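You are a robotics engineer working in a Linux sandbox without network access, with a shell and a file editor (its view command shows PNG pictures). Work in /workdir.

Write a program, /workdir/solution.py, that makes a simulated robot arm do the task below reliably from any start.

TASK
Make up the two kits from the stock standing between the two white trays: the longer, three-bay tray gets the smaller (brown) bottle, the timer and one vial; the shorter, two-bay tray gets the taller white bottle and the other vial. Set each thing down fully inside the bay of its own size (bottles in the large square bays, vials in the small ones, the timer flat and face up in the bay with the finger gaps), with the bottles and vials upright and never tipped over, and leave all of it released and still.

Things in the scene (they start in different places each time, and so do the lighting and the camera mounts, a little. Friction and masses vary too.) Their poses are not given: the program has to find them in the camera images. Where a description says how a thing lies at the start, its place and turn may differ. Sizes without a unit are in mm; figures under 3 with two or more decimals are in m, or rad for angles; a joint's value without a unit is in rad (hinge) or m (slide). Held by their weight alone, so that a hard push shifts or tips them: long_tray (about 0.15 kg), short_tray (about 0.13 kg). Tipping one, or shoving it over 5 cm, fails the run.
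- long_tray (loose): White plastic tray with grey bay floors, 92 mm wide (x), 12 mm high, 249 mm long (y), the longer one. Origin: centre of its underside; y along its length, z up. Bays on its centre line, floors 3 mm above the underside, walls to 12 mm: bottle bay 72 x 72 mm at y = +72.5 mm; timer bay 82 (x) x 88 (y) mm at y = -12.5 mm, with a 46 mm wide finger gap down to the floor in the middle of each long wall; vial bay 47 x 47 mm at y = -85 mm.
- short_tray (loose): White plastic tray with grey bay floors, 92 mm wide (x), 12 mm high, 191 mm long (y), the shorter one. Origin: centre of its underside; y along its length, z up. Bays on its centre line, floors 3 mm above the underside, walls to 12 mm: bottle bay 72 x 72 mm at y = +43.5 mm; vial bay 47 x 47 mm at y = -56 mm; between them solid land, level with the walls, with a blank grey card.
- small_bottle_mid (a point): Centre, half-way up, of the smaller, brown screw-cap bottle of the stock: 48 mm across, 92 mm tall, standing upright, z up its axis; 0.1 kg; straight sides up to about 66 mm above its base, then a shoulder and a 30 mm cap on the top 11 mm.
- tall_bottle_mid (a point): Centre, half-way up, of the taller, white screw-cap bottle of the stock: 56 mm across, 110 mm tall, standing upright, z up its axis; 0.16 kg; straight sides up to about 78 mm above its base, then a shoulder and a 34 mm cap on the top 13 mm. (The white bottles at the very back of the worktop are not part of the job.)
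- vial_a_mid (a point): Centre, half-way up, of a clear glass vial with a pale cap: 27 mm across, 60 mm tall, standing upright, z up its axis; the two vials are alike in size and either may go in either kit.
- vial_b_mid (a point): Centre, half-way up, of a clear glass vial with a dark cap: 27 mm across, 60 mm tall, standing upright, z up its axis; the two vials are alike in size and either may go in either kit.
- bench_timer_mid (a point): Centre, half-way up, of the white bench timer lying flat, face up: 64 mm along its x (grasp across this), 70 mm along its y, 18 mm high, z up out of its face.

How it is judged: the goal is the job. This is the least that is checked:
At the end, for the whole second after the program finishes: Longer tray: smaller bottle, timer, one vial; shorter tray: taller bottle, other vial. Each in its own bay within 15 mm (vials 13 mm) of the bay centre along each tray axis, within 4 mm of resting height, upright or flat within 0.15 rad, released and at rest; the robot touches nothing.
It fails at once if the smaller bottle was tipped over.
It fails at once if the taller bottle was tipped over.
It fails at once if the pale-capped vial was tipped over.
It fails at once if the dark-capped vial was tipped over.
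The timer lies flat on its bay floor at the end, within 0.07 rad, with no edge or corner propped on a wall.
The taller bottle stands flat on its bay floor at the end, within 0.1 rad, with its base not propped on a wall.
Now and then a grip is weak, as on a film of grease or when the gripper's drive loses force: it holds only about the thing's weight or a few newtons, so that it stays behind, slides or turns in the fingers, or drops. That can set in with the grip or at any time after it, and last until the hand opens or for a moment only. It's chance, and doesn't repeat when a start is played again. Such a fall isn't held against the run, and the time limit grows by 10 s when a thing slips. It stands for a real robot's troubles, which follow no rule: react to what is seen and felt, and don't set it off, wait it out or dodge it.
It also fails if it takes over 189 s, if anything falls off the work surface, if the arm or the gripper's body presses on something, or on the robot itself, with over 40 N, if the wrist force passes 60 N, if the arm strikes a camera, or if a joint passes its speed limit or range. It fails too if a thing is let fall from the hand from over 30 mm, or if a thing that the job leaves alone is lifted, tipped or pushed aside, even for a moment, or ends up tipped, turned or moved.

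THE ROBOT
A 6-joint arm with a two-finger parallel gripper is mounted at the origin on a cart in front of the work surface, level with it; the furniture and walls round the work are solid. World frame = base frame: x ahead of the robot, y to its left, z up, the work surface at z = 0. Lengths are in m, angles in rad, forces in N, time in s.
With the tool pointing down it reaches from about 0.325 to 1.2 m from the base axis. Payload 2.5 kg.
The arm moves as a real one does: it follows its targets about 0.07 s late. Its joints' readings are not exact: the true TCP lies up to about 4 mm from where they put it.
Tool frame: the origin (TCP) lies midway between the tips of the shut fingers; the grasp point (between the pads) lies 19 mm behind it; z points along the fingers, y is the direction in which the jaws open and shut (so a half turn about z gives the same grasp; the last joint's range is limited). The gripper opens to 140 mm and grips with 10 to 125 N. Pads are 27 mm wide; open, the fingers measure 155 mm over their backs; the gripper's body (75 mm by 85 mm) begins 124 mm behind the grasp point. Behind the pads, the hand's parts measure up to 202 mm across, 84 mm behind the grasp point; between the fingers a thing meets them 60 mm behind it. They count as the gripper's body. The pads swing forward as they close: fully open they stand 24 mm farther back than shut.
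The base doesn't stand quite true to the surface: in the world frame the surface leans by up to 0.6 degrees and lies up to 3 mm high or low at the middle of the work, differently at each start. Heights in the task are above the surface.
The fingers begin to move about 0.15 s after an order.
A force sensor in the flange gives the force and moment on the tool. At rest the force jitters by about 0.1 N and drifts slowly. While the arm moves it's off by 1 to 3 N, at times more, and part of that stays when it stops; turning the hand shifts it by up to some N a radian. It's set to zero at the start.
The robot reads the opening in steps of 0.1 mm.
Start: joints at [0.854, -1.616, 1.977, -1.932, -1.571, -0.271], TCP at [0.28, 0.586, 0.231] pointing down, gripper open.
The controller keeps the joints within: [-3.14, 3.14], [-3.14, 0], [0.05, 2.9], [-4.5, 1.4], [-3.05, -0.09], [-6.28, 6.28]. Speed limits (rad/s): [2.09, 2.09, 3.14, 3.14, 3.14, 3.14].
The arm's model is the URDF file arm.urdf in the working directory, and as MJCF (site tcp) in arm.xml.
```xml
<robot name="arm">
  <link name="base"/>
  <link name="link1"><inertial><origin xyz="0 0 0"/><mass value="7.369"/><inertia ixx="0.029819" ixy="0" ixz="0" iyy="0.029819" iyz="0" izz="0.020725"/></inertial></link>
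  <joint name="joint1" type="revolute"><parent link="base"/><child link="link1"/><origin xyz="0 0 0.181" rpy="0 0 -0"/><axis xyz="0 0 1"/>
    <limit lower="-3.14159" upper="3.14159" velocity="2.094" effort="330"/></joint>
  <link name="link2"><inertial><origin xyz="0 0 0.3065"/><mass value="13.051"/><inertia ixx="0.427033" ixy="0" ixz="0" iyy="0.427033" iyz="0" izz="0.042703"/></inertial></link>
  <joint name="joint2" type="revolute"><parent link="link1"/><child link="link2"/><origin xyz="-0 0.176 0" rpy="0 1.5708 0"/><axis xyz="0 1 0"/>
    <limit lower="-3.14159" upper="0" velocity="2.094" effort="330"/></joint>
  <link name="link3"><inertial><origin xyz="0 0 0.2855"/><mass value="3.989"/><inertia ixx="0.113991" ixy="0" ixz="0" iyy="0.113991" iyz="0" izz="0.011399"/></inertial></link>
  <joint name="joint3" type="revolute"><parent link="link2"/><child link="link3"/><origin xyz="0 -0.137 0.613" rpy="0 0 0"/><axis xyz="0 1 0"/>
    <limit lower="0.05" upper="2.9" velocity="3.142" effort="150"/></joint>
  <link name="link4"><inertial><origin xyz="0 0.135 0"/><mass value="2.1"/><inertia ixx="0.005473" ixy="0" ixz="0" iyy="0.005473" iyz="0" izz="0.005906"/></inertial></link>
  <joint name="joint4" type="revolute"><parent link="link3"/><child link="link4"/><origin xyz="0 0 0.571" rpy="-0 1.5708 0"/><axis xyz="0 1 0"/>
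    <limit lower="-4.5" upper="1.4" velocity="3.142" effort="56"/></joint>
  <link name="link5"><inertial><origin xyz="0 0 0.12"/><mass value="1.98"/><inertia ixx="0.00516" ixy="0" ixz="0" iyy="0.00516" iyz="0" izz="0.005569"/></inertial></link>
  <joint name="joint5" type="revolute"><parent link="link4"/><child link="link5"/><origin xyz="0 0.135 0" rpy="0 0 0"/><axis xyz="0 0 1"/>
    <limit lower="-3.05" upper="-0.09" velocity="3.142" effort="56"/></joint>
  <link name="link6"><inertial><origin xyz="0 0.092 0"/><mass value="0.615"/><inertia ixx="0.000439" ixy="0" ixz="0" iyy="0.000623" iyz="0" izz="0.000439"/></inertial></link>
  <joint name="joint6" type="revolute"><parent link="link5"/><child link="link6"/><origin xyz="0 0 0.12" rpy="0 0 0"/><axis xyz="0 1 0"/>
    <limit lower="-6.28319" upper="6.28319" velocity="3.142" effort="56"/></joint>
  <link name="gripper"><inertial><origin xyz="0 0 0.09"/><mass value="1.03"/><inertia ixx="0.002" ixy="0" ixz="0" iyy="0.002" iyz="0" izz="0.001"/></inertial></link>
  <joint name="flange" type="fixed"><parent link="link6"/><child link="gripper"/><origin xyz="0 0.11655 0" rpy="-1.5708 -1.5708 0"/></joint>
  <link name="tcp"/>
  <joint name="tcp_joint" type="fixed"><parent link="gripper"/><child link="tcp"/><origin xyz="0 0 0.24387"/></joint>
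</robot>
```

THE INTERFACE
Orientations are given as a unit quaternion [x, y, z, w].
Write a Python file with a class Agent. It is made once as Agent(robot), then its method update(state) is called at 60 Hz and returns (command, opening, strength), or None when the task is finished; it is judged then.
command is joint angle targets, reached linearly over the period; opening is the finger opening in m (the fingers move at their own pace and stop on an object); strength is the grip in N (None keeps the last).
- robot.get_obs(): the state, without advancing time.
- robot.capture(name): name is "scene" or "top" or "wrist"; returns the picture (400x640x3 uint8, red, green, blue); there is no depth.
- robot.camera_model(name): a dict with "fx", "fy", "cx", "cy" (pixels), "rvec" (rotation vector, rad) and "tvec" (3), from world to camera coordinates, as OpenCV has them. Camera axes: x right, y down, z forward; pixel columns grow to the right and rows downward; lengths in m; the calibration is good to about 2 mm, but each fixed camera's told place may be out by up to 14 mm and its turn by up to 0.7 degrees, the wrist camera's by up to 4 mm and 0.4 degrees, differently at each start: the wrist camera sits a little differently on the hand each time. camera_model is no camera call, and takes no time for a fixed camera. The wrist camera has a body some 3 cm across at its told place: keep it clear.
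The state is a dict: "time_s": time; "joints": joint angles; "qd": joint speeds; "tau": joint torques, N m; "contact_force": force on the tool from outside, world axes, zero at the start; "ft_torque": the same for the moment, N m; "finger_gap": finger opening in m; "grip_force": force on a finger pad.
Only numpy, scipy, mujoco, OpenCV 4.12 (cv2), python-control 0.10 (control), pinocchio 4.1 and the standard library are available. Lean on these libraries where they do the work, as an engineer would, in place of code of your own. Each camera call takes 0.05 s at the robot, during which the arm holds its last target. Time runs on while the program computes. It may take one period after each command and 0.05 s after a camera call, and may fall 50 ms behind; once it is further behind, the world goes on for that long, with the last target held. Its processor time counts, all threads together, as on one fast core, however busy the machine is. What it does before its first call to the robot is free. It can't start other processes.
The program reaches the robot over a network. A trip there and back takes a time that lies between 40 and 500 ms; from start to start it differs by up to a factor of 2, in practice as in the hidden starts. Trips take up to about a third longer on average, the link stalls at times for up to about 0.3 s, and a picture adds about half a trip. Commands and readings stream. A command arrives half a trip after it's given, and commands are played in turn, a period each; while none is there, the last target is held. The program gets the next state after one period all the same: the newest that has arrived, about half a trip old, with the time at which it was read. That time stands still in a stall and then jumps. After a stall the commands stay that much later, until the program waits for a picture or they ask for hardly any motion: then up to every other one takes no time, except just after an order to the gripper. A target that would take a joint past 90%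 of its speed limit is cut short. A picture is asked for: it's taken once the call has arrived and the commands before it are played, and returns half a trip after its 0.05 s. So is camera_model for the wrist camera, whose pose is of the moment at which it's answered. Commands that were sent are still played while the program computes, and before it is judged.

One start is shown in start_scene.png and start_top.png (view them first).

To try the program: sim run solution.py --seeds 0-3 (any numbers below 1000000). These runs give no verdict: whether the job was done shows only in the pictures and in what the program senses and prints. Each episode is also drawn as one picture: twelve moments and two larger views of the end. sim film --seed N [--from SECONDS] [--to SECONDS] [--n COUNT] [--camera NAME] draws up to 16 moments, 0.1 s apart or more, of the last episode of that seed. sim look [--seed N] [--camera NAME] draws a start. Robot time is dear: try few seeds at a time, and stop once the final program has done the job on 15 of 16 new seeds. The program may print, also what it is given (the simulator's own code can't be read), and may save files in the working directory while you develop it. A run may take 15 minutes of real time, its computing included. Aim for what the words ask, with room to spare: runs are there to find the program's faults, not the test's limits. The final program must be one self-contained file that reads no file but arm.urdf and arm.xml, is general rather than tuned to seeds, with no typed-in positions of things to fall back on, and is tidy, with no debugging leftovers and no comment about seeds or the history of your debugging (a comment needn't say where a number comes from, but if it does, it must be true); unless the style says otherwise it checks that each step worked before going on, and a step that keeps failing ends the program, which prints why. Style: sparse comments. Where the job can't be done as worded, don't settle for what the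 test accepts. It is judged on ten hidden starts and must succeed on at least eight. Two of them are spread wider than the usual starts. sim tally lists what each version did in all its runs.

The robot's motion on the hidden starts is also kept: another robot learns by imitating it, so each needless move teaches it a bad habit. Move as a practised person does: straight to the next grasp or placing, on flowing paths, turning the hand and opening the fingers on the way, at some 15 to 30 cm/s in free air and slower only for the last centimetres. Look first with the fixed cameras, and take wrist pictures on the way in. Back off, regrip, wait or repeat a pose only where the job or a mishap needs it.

View /workdir/start_scene.png

View /workdir/start_top.png

```bash
cd /workdir; ls -la; cat arm.xml; sim --help; nproc; python -V
```

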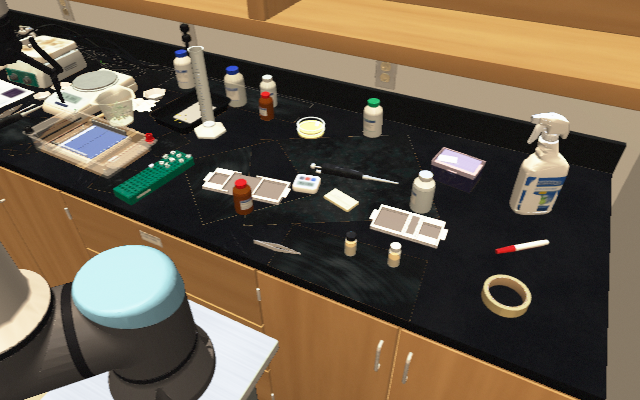

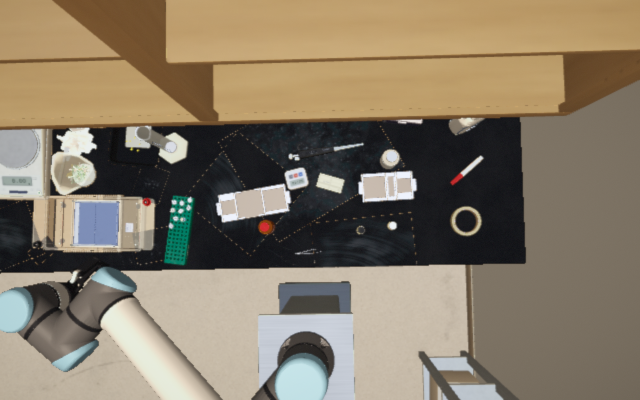

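```text
total 696
drwxr-xr-x  3 agent agent   4096 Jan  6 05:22 .
drwxr-xr-x 23 root  root    4096 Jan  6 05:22 ..
-rw-r--r--  1 agent agent   2862 Jan  1  1970 arm.urdf
-rw-r--r--  1 agent agent   1916 Jan  1  1970 arm.xml
drwxr-xr-x  2 agent agent   4096 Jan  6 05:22 pics
-rw-r--r--  1 agent agent 395442 Jan  1  1970 start_scene.png
-rw-r--r--  1 agent agent 291238 Jan  1  1970 start_top.png
<mujoco model="arm">
  <compiler angle="radian" eulerseq="XYZ"/>
  <worldbody>
    <body name="link1" pos="0 0 0.181" euler="0 0 -0">
      <joint name="joint1" axis="0 0 1" range="-3.14159 3.14159" armature="7.39"/>
      <inertial pos="0 0 0" mass="7.369" fullinertia="0.029819 0.029819 0.020725 0 0 0"/>
      <body name="link2" pos="-0 0.176 0" euler="0 1.5708 0">
        <joint name="joint2" axis="0 1 0" range="-3.14159 0" armature="7.4"/>
        <inertial pos="0 0 0.3065" mass="13.051" fullinertia="0.427033 0.427033 0.042703 0 0 0"/>
        <body name="link3" pos="0 -0.137 0.613" euler="0 0 0">
          <joint name="joint3" axis="0 1 0" range="0.05 2.9" armature="2.78"/>
          <inertial pos="0 0 0.2855" mass="3.989" fullinertia="0.113991 0.113991 0.011399 0 0 0"/>
          <body name="link4" pos="0 0 0.571" euler="-0 1.5708 0">
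            <joint name="joint4" axis="0 1 0" range="-4.5 1.4" armature="0.849"/>
            <inertial pos="0 0.135 0" mass="2.1" fullinertia="0.005473 0.005473 0.005906 0 0 0"/>
            <body name="link5" pos="0 0.135 0" euler="0 0 0">
              <joint name="joint5" axis="0 0 1" range="-3.05 -0.09" armature="0.84"/>
              <inertial pos="0 0 0.12" mass="1.98" fullinertia="0.00516 0.00516 0.005569 0 0 0"/>
              <body name="link6" pos="0 0 0.12" euler="0 0 0">
                <joint name="joint6" axis="0 1 0" range="-6.28319 6.28319" armature="0.833"/>
                <inertial pos="0 0.092 0" mass="0.615" fullinertia="0.000439 0.000623 0.000439 0 0 0"/>
                <body name="gripper" pos="0 0.11655 0" euler="-1.5708 -1.5708 0">
                  <inertial pos="0 0 0.090" mass="1.03" diaginertia="0.002 0.002 0.001"/>
                  <site name="tcp" pos="0 0 0.24387"/>
                </body>
              </body>
            </body>
          </body>
        </body>
      </body>
    </body>
  </worldbody>
</mujoco>usage: sim [-h] {run,look,film,tally} ...

positional arguments:
  {run,look,film,tally}

options:
  -h, --help            show this help message and exit
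4
Python 3.13.15
```

```bash
cd /workdir; for c in run look film tally; do sim $c -h; done; sim look --seed 1 --camera top; sim look --seed 1 --camera wrist; sim look --seed 2; ls pics; python -c "import matplotlib, PIL"
```

```text
usage: sim run [-h] [--seeds SEEDS] [--film] program

positional arguments:
  program

options:
  -h, --help     show this help message and exit
  --seeds SEEDS
  --film
usage: sim look [-h] [--seed SEED] [--camera CAMERA]

options:
  -h, --help       show this help message and exit
  --seed SEED
  --camera CAMERA
usage: sim film [-h] [--seed SEED] [--from START] [--to STOP] [--n N]
                [--camera CAMERA]

options:
  -h, --help       show this help message and exit
  --seed SEED
  --from START
  --to STOP
  --n N
  --camera CAMERA
usage: sim tally [-h] [program]

positional arguments:
  program

options:
  -h, --help  show this help message and exit
picture: /workdir/pics/look_1.png
picture: /workdir/pics/look_2.png
picture: /workdir/pics/look_3.png
look_1.png
look_2.png
look_3.png
```

View /workdir/pics/look_1.png

View /workdir/pics/look_2.png

View /workdir/pics/look_3.png

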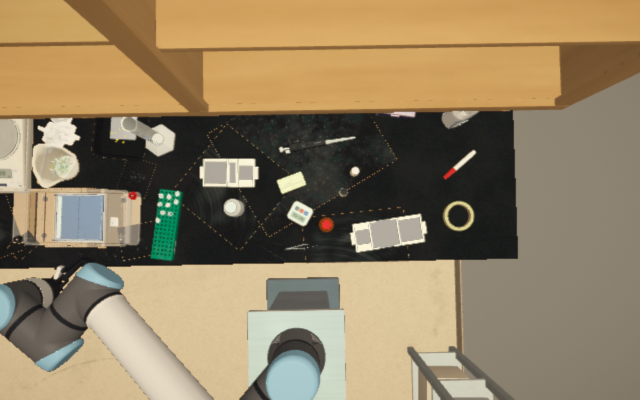

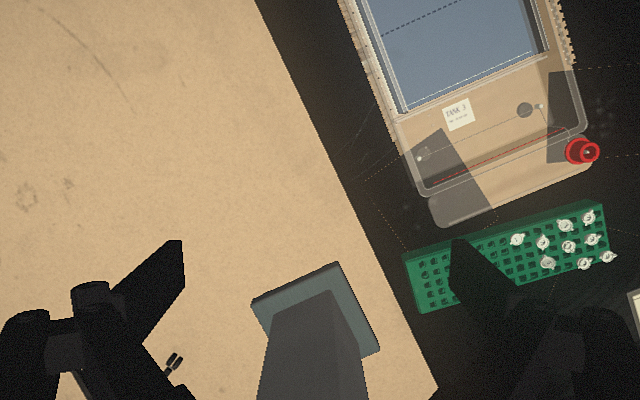

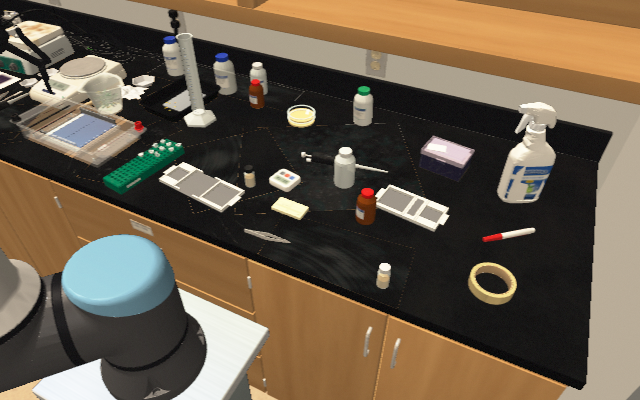

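```bash
cd /workdir; mkdir -p dev data; cat > dev/probe.py <<'E'
import numpy as np, cv2, pickle, time, os
class Agent:
    def __init__(s, robot):
        s.r=robot; s.n=0
        d={}
        o=robot.get_obs(); print(o)
        for c in ("top","scene","wrist"):
            d[c]=robot.capture(c); print(c,robot.get_obs()['time_s'])
            d[c+"_m"]=robot.camera_model(c); print(d[c+"_m"],robot.get_obs()['time_s'])
        d['obs']=o
        k=len(os.listdir('data'))
        pickle.dump(d,open(f'data/p{k}.pkl','wb'))
        s.q=np.array(o['joints'])
    def update(s,st):
        s.n+=1
        if s.n<4: print(st['time_s'])
        if s.n>5: return None
        return s.q,0.14,None
E
sim run dev/probe.py --seeds 0-1; ls data pics
for s in $(seq 10 33); do sim look --seed $s --camera top; sim look --seed $s --camera scene; done | tail -2
```

```text
seed 0: ran (2.98 s)
  peaks (forces smoothed over 0.04 s; joint_speed as a share of its limit): {'wrist_N': 0.03, 'joint_speed': 0.0}
  printed:
    {'time_s': 0.0, 'joints': array([ 0.85397674, -1.6163128 ,  1.97744466, -1.93189121, -1.57080044,
           -0.2710607 ]), 'qd': array([ 1.30687816e-03, -1.02344752e-03, -3.21485020e-03, -8.49251326e-04,
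           -2.24384174e-03,  1.40187872e-05]), 'tau': array([-1.39147440e-03, -4.03439832e+01, -4.46686839e+01, -4.30150483e+00,
           -2.11990714e-02,  1.14083513e-02]), 'contact_force': array([0., 0., 0.]), 'ft_torque': array([-5.00106040e-05, -7.03665176e-04,  4.25654383e-04]), 'grip_force': 0.0, 'finger_gap': 0.14001}
    top 0.2667
    {'fx': 503.27129672372536, 'fy': 503.27129672372536, 'cx': 320.60873066327906, 'cy': 205.53984188087608, 'rvec': array([ 2.18760725, -2.19448373,  0.05516555]), 'tvec': array([-0.06204296,  0.52448975,  1.64695506])} 0.2667
    scene 0.7167
    {'fx': 462.36564387775206, 'fy': 462.36564387775206, 'cx': 319.0458970877915, 'cy': 192.50886226291306, 'rvec': array([ 1.96534296, -1.28021561,  0.54088845]), 'tvec': array([-0.29300559,  0.32288159,  0.87744996])} 0.7167
    wrist 1.1
    {'fx': 402.2726882602705, 'fy': 402.2726882602705, 'cx': 319.75315604223334, 'cy': 204.33561935001092, 'rvec': array([-2.8409234 ,  0.64413842,  0.07458565]), 'tvec': array([5.81130133e-04, 6.02335325e-01, 6.10671191e-01])} 1.375
    1.375
    1.3917
    1.4083
seed 1: ran (3.03 s)
  peaks (forces smoothed over 0.04 s; joint_speed as a share of its limit): {'wrist_N': 0.04, 'joint_speed': 0.0}
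  printed:
    {'time_s': 0.0, 'joints': array([ 0.85400499, -1.61628695,  1.9774052 , -1.93191922, -1.57079264,
           -0.27098598]), 'qd': array([-5.85418613e-04,  5.86945480e-04, -2.56531573e-03,  5.80664059e-05,
            3.26677933e-03,  2.20778143e-03]), 'tau': array([-4.18665048e-01, -3.95830231e+01, -4.48269030e+01, -4.32050849e+00,
            5.53308890e-03,  2.65285810e-02]), 'contact_force': array([0., 0., 0.]), 'ft_torque': array([0.00815588, 0.00543694, 0.00307323]), 'grip_force': 0.0, 'finger_gap': 0.14001}
    top 0.2833
    {'fx': 503.27129672372536, 'fy': 503.27129672372536, 'cx': 320.60873066327906, 'cy': 205.53984188087608, 'rvec': array([ 2.18627195, -2.22830188,  0.03020298]), 'tvec': array([-0.05989833,  0.48285534,  1.64730816])} 0.2833
    scene 0.7083
    {'fx': 462.36564387775206, 'fy': 462.36564387775206, 'cx': 319.0458970877915, 'cy': 192.50886226291306, 'rvec': array([ 1.98846535, -1.24659471,  0.56060226]), 'tvec': array([-0.29335154,  0.33832681,  0.85028252])} 0.7083
    wrist 1.1167
    {'fx': 402.2726882602705, 'fy': 402.2726882602705, 'cx': 319.75315604223334, 'cy': 204.33561935001092, 'rvec': array([-2.84092333,  0.64413886,  0.0745857 ]), 'tvec': array([5.81942471e-04, 6.02335539e-01, 6.10671101e-01])} 1.3833
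    1.3833
    1.4
    1.4167
seed 0 drawn, picture: /workdir/pics/film_2_0.png
seed 1 drawn, picture: /workdir/pics/film_2_1.png
2 run
data:
p0.pkl
p1.pkl

pics:
film_2_0.png
film_2_1.png
look_1.png
look_2.png
look_3.png
picture: /workdir/pics/look_50.png
picture: /workdir/pics/look_51.png
```

```bash
cd /workdir; cat > dev/a.py <<'E'
import numpy as np, cv2, pickle, mujoco
np.set_printoptions(precision=4,suppress=True)
m=mujoco.MjModel.from_xml_path('arm.xml'); dd=mujoco.MjData(m)
for k in (0,1):
    d=pickle.load(open(f'data/p{k}.pkl','rb'))
    dd.qpos[:]=d['obs']['joints']; mujoco.mj_kinematics(m,dd)
    Rt=dd.site_xmat[0].reshape(3,3); pt=dd.site_xpos[0]
    for c in ('top','scene','wrist'):
        M=d[c+'_m']; R=cv2.Rodrigues(np.array(M['rvec']))[0]; C=-R.T@M['tvec']; print(c,C,R[2])
    print(Rt,pt); print(Rt.T@(C-pt)); print(Rt.T@R.T)
for g in range(2):
  T=[cv2.imread(f'pics/look_{4+2*i}.png')[100:280,140:500] for i in range(12*g,12*g+12)]
  cv2.imwrite(f'pics/m_top{g}.png',cv2.resize(np.vstack([np.hstack(T[3*i:3*i+3]) for i in range(4)]),None,fx=1.6,fy=1.6,interpolation=cv2.INTER_CUBIC))
  T=[cv2.imread(f'pics/look_{5+2*i}.png')[100:320,130:500] for i in range(12*g,12*g+12)]
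  cv2.imwrite(f'pics/m_sc{g}.png',cv2.resize(np.vstack([np.hstack(T[3*i:3*i+3]) for i in range(4)]),None,fx=1.6,fy=1.6,interpolation=cv2.INTER_CUBIC))
E
python dev/a.py
```

View /workdir/pics/m_top0.png

View /workdir/pics/m_sc0.png

View /workdir/pics/m_top1.png

View /workdir/pics/m_sc1.png

View /workdir/pics/film_2_0.png

```text
top [ 0.4359 -0.0691  1.66  ] [ 0.0276  0.     -0.9996]
scene [-0.2486 -0.4571  0.8079] [ 0.6783  0.3392 -0.6518]
wrist [0.3128 0.6565 0.4549] [-0.0991 -0.2088 -0.9729]
[[ 0.4312  0.9023 -0.    ]
 [ 0.9023 -0.4312 -0.    ]
 [-0.     -0.     -1.    ]] [0.2803 0.5865 0.2312]
[ 0.0772 -0.0008 -0.2237]
[[-0.0001 -0.9729 -0.2312]
 [ 1.     -0.0002  0.0006]
 [-0.0006 -0.2312  0.9729]]
top [ 0.4326 -0.0716  1.6731] [ 0.0552  0.0048 -0.9985]
scene [-0.2748 -0.4827  0.8071] [ 0.6761  0.339  -0.6542]
wrist [0.3128 0.6565 0.4549] [-0.0991 -0.2088 -0.9729]
[[ 0.4311  0.9023 -0.    ]
 [ 0.9023 -0.4311 -0.    ]
 [-0.     -0.     -1.    ]] [0.2803 0.5865 0.2312]
[ 0.0772 -0.0008 -0.2237]
[[-0.0001 -0.9729 -0.2311]
 [ 1.     -0.0002  0.0006]
 [-0.0006 -0.2311  0.9729]]
```

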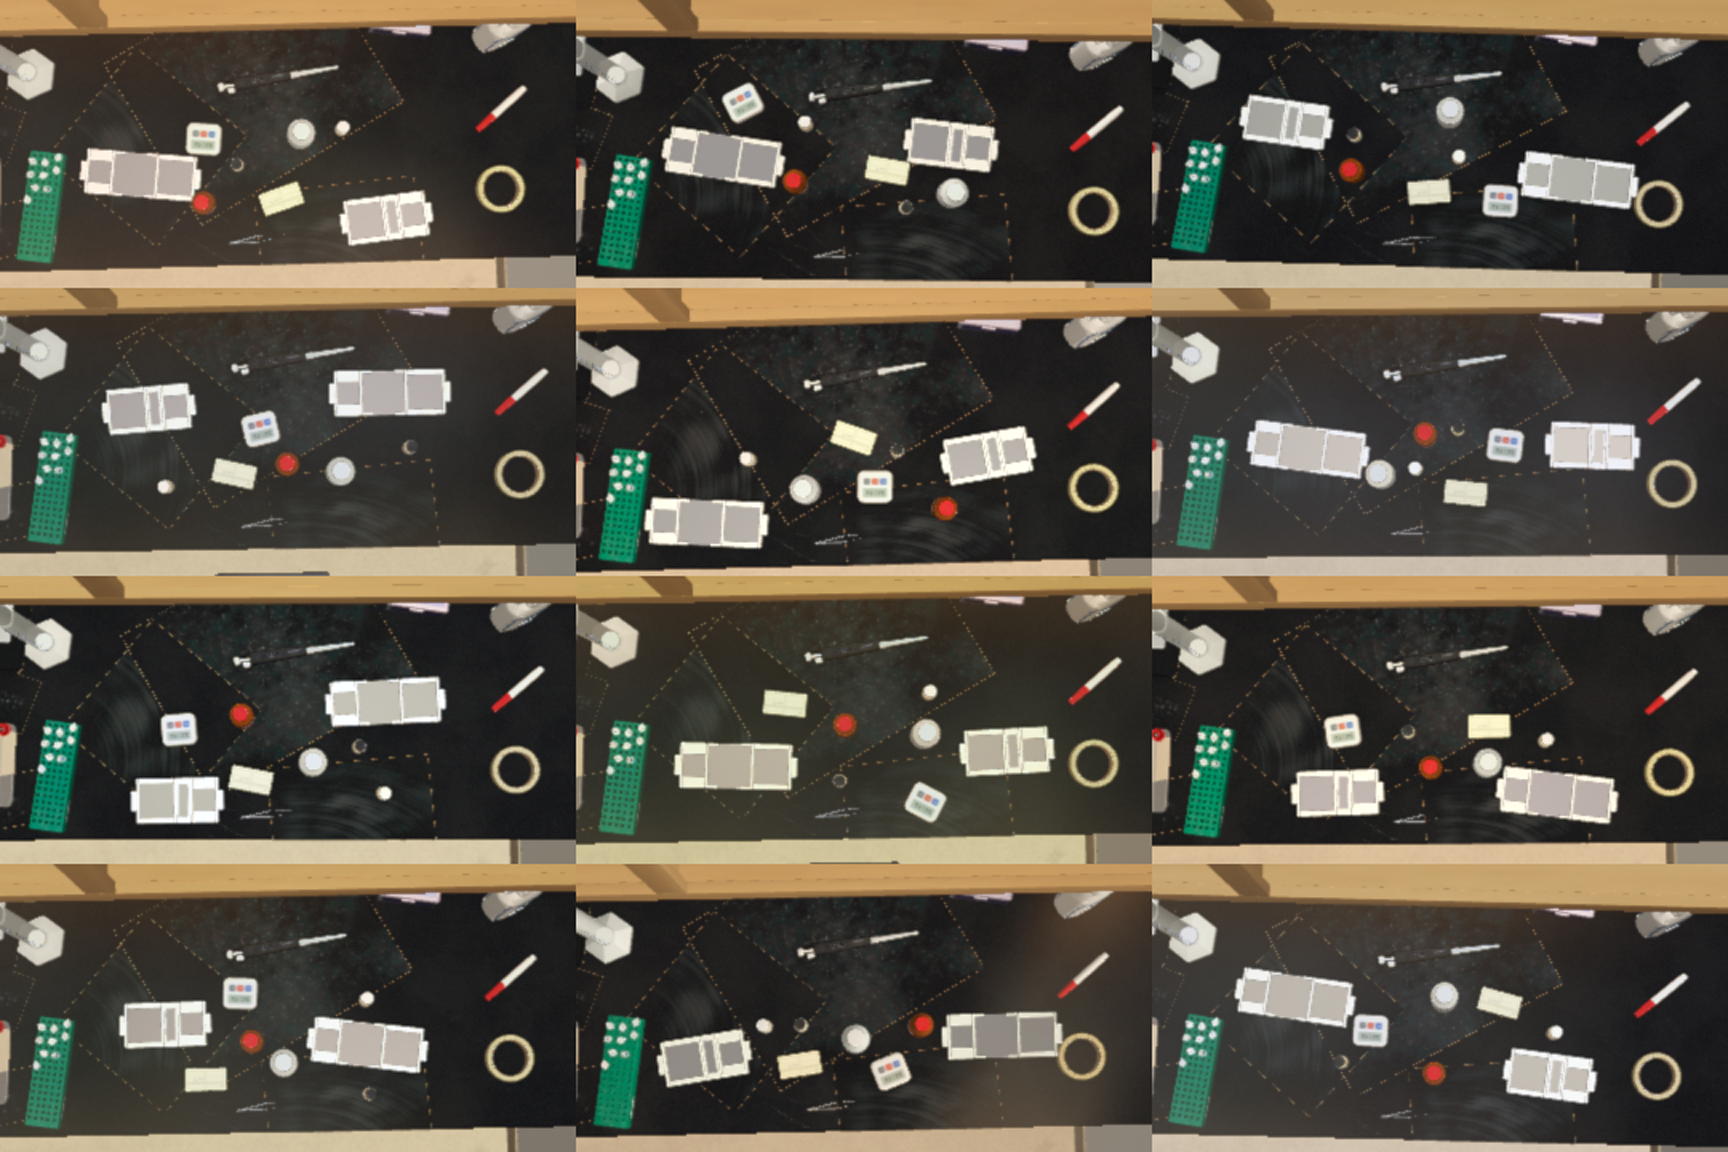

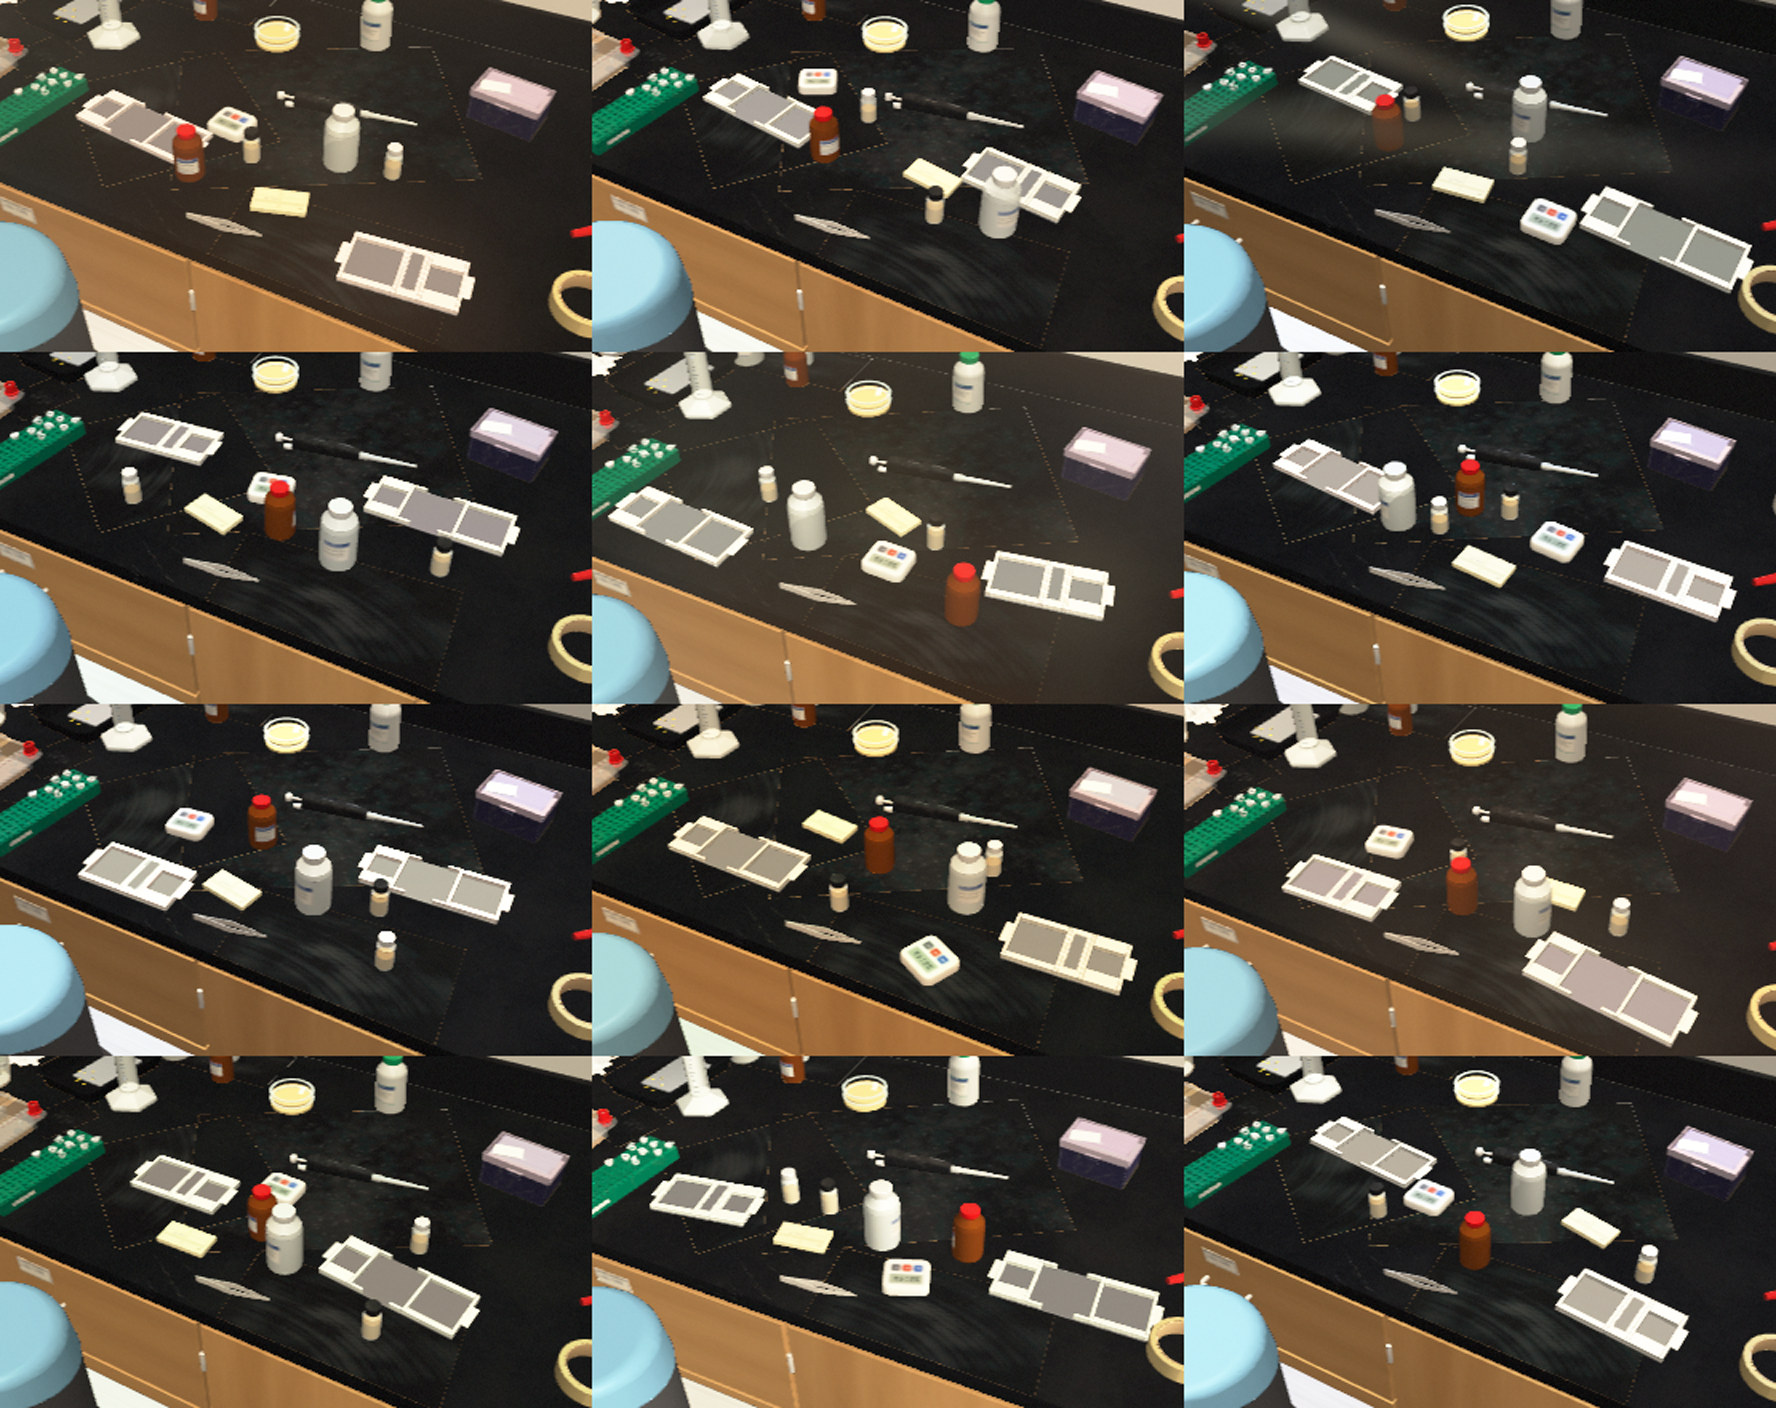

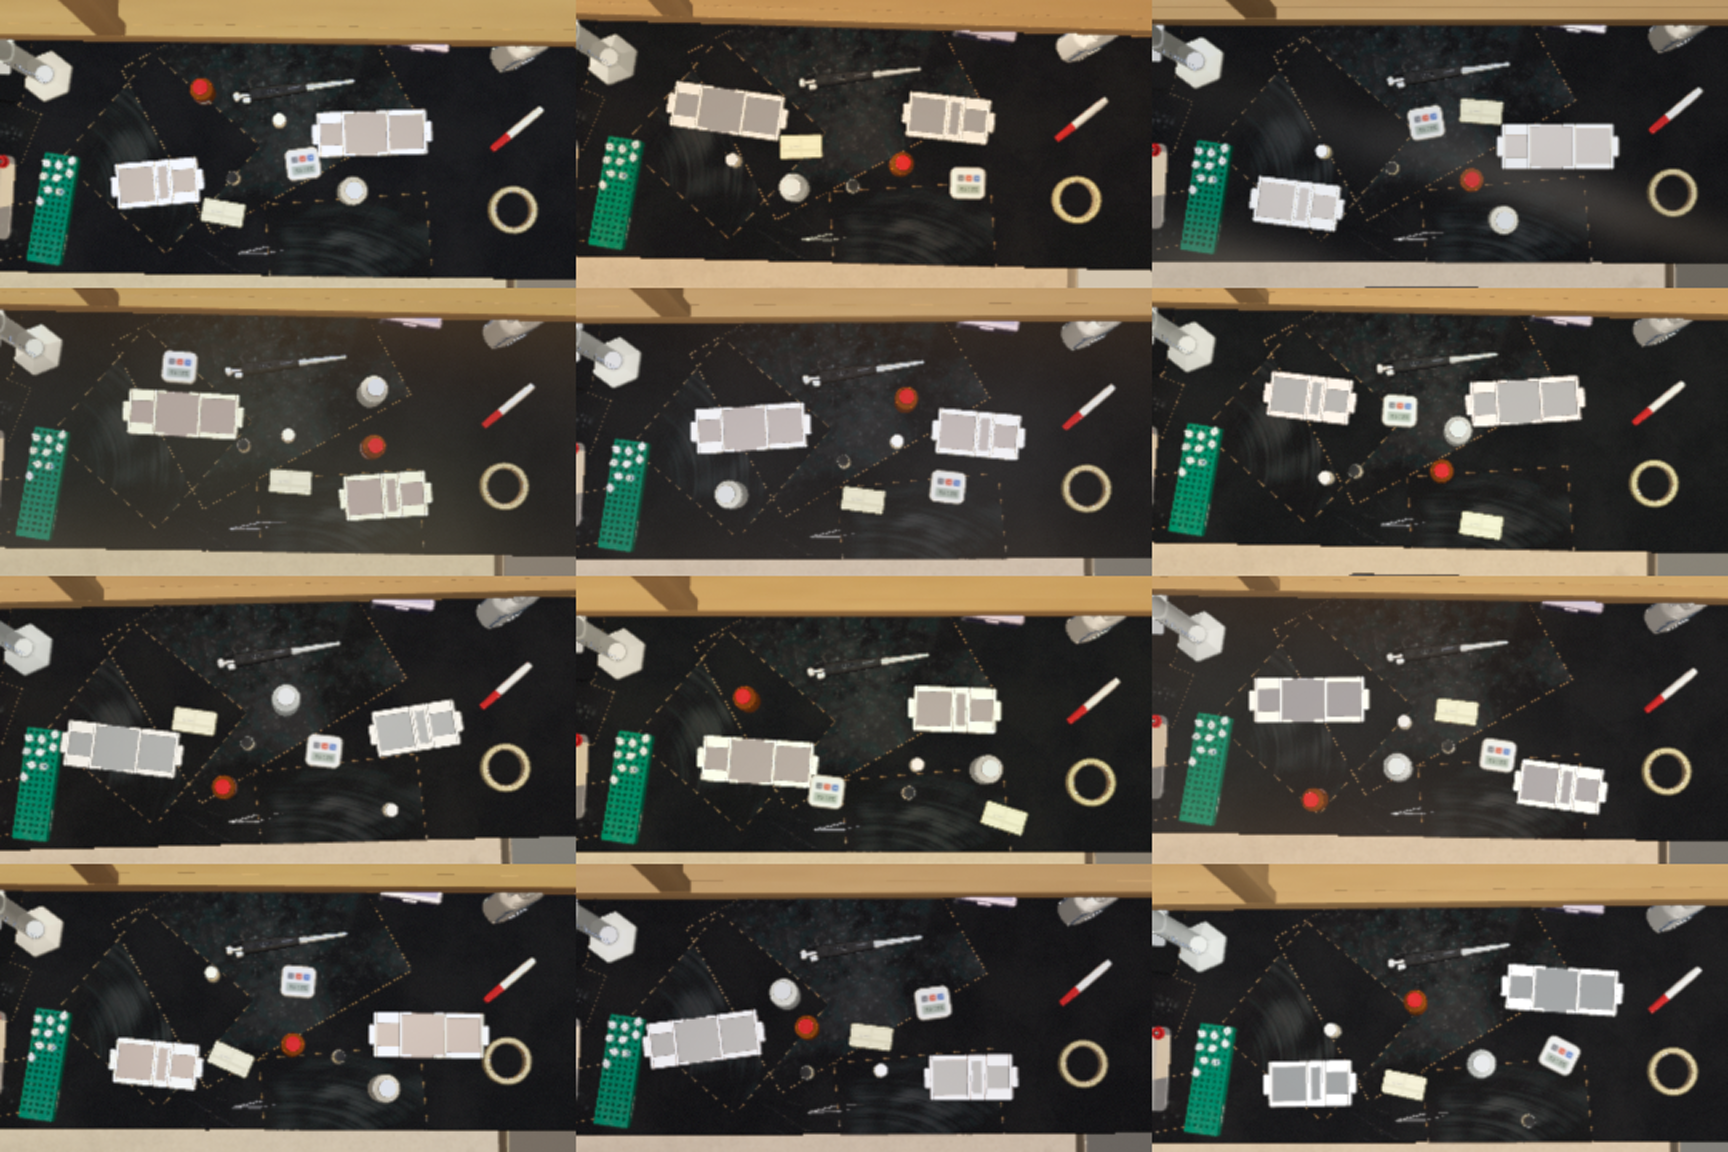

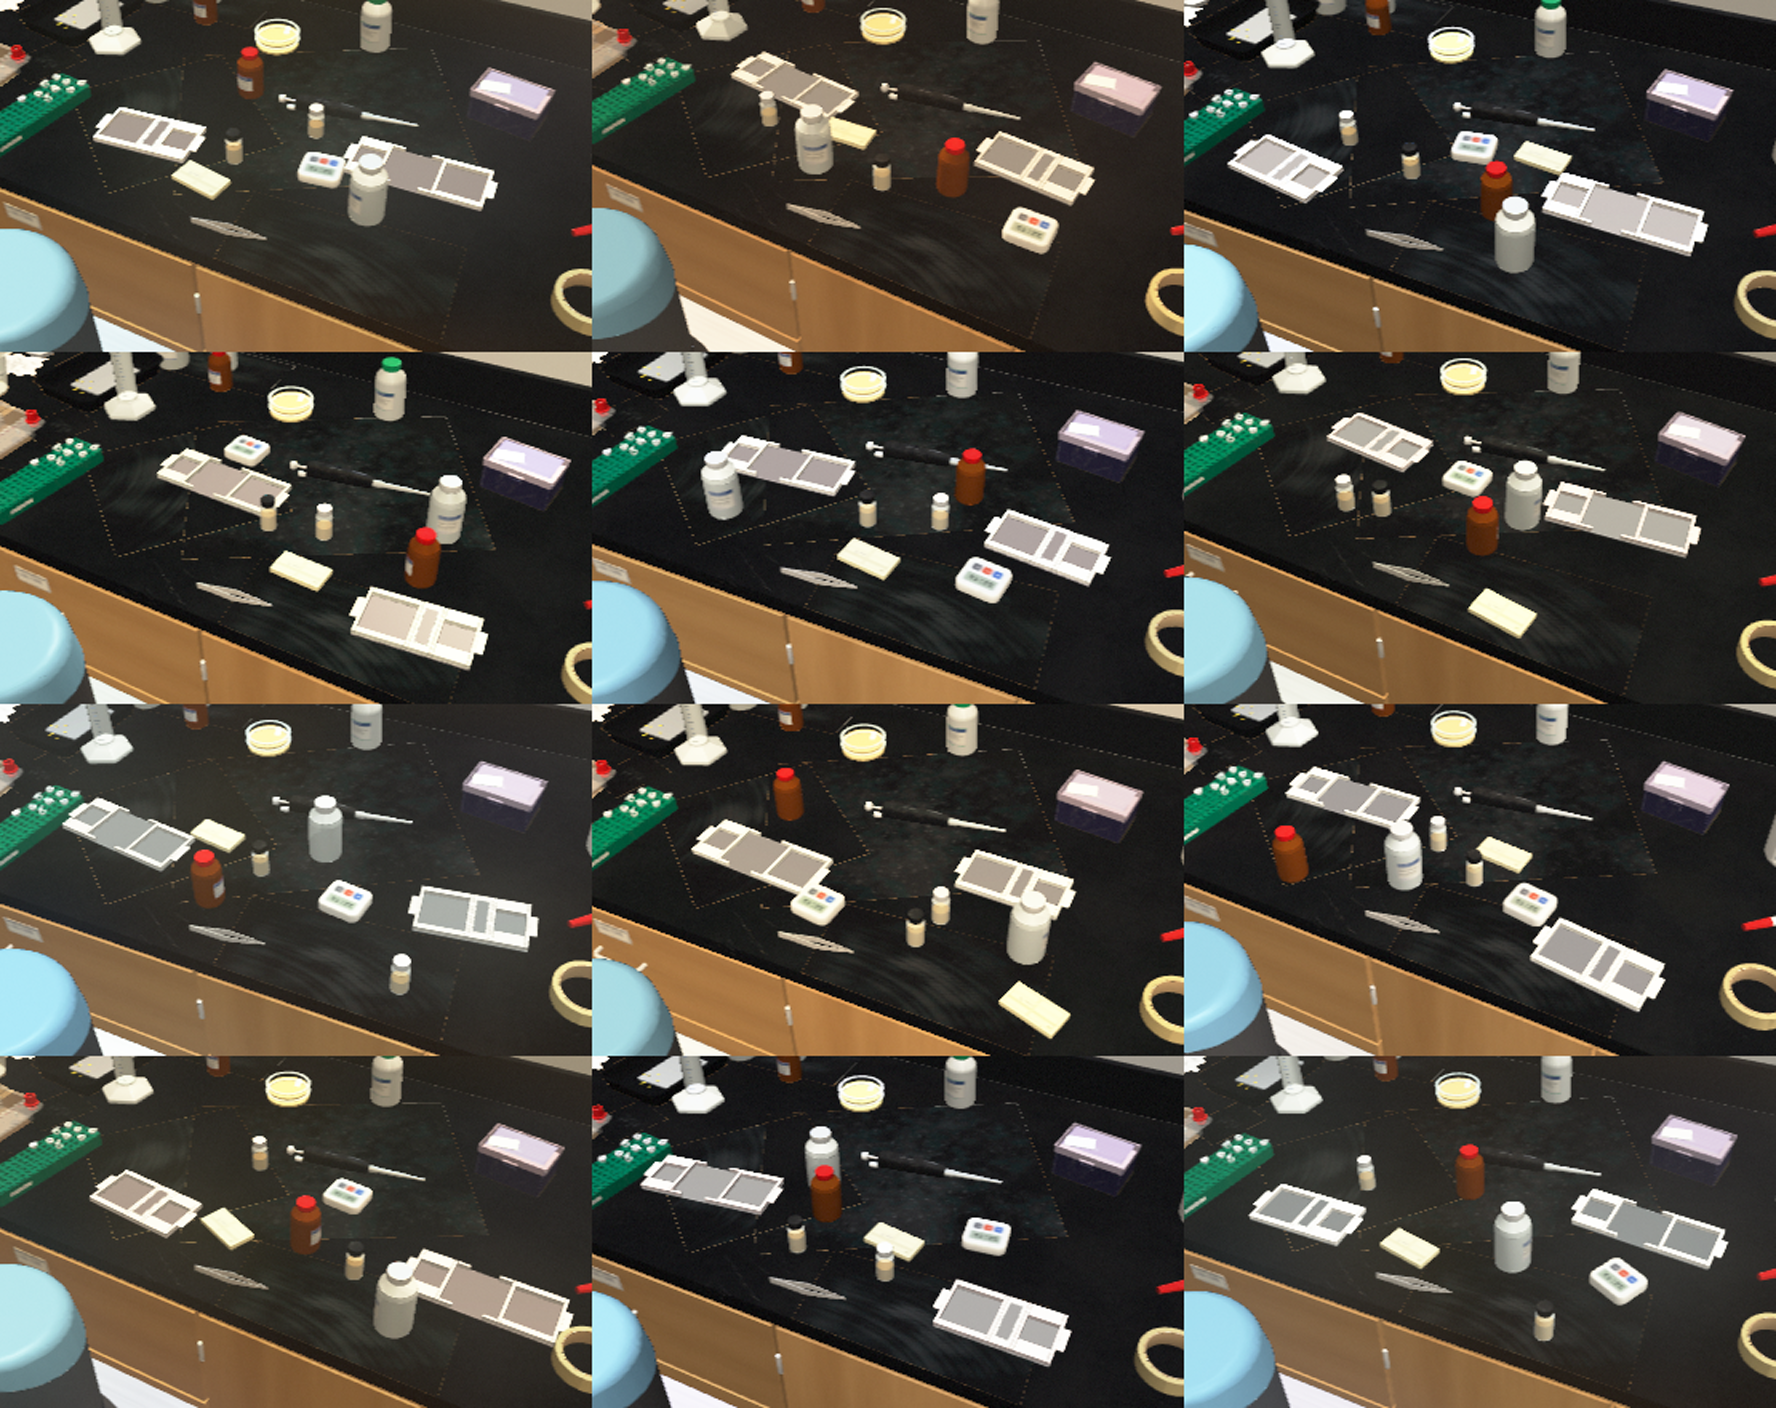

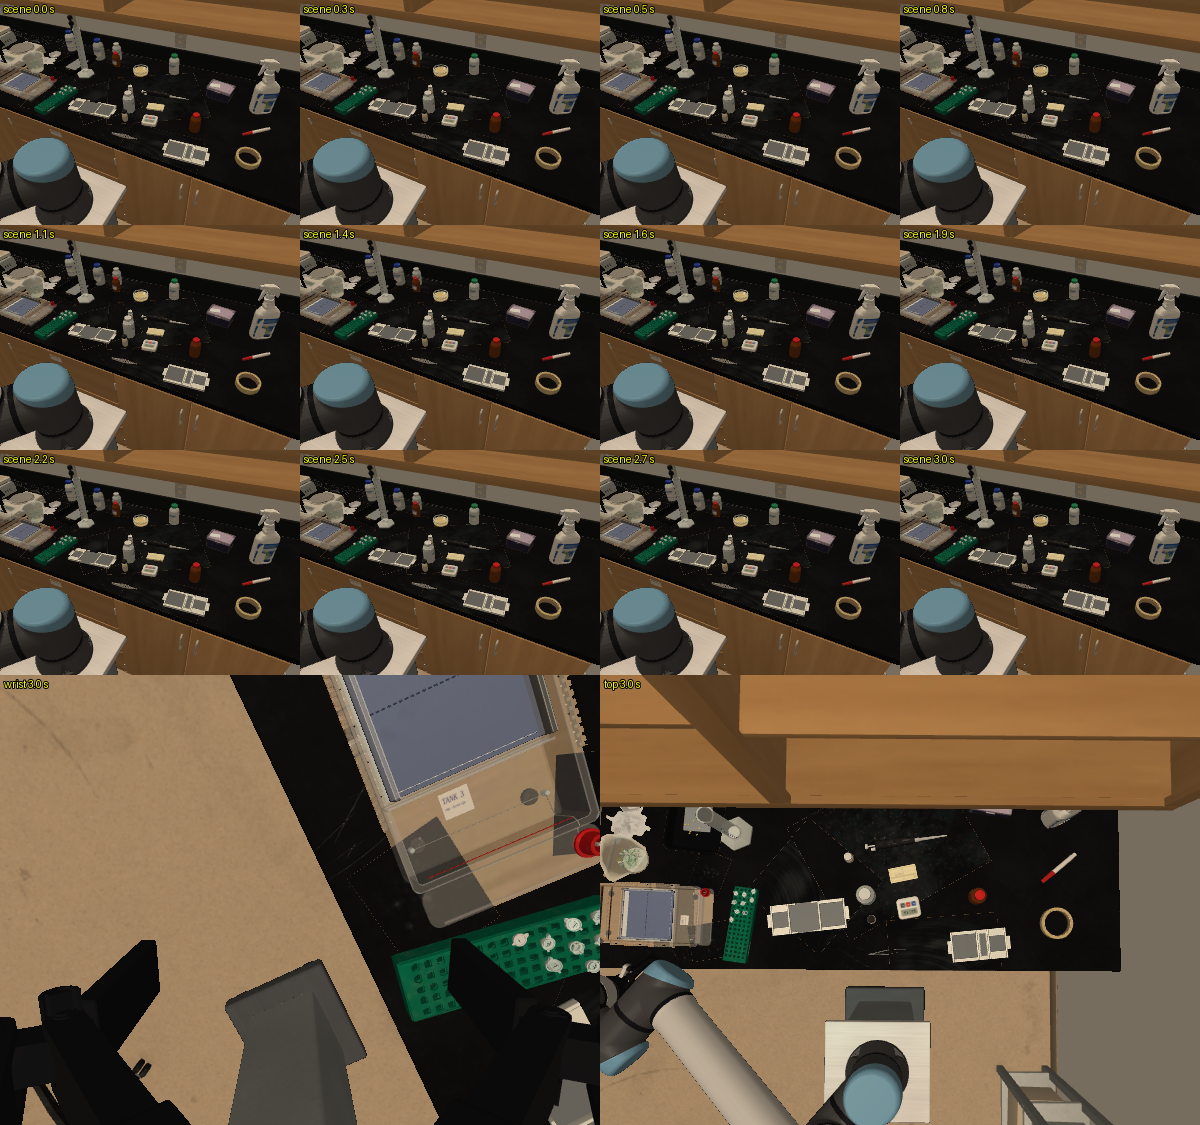

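```bash
cd /workdir; cat > dev/a.py <<'E'
import numpy as np, cv2, pickle
d=pickle.load(open('data/p0.pkl','rb'))
cv2.imwrite('pics/t.png',np.vstack([cv2.resize(d[c][:260,:,::-1],None,fx=2.5,fy=2.5,interpolation=cv2.INTER_CUBIC) for c in('top','scene')]))
E
python dev/a.py
```

View /workdir/pics/t.png

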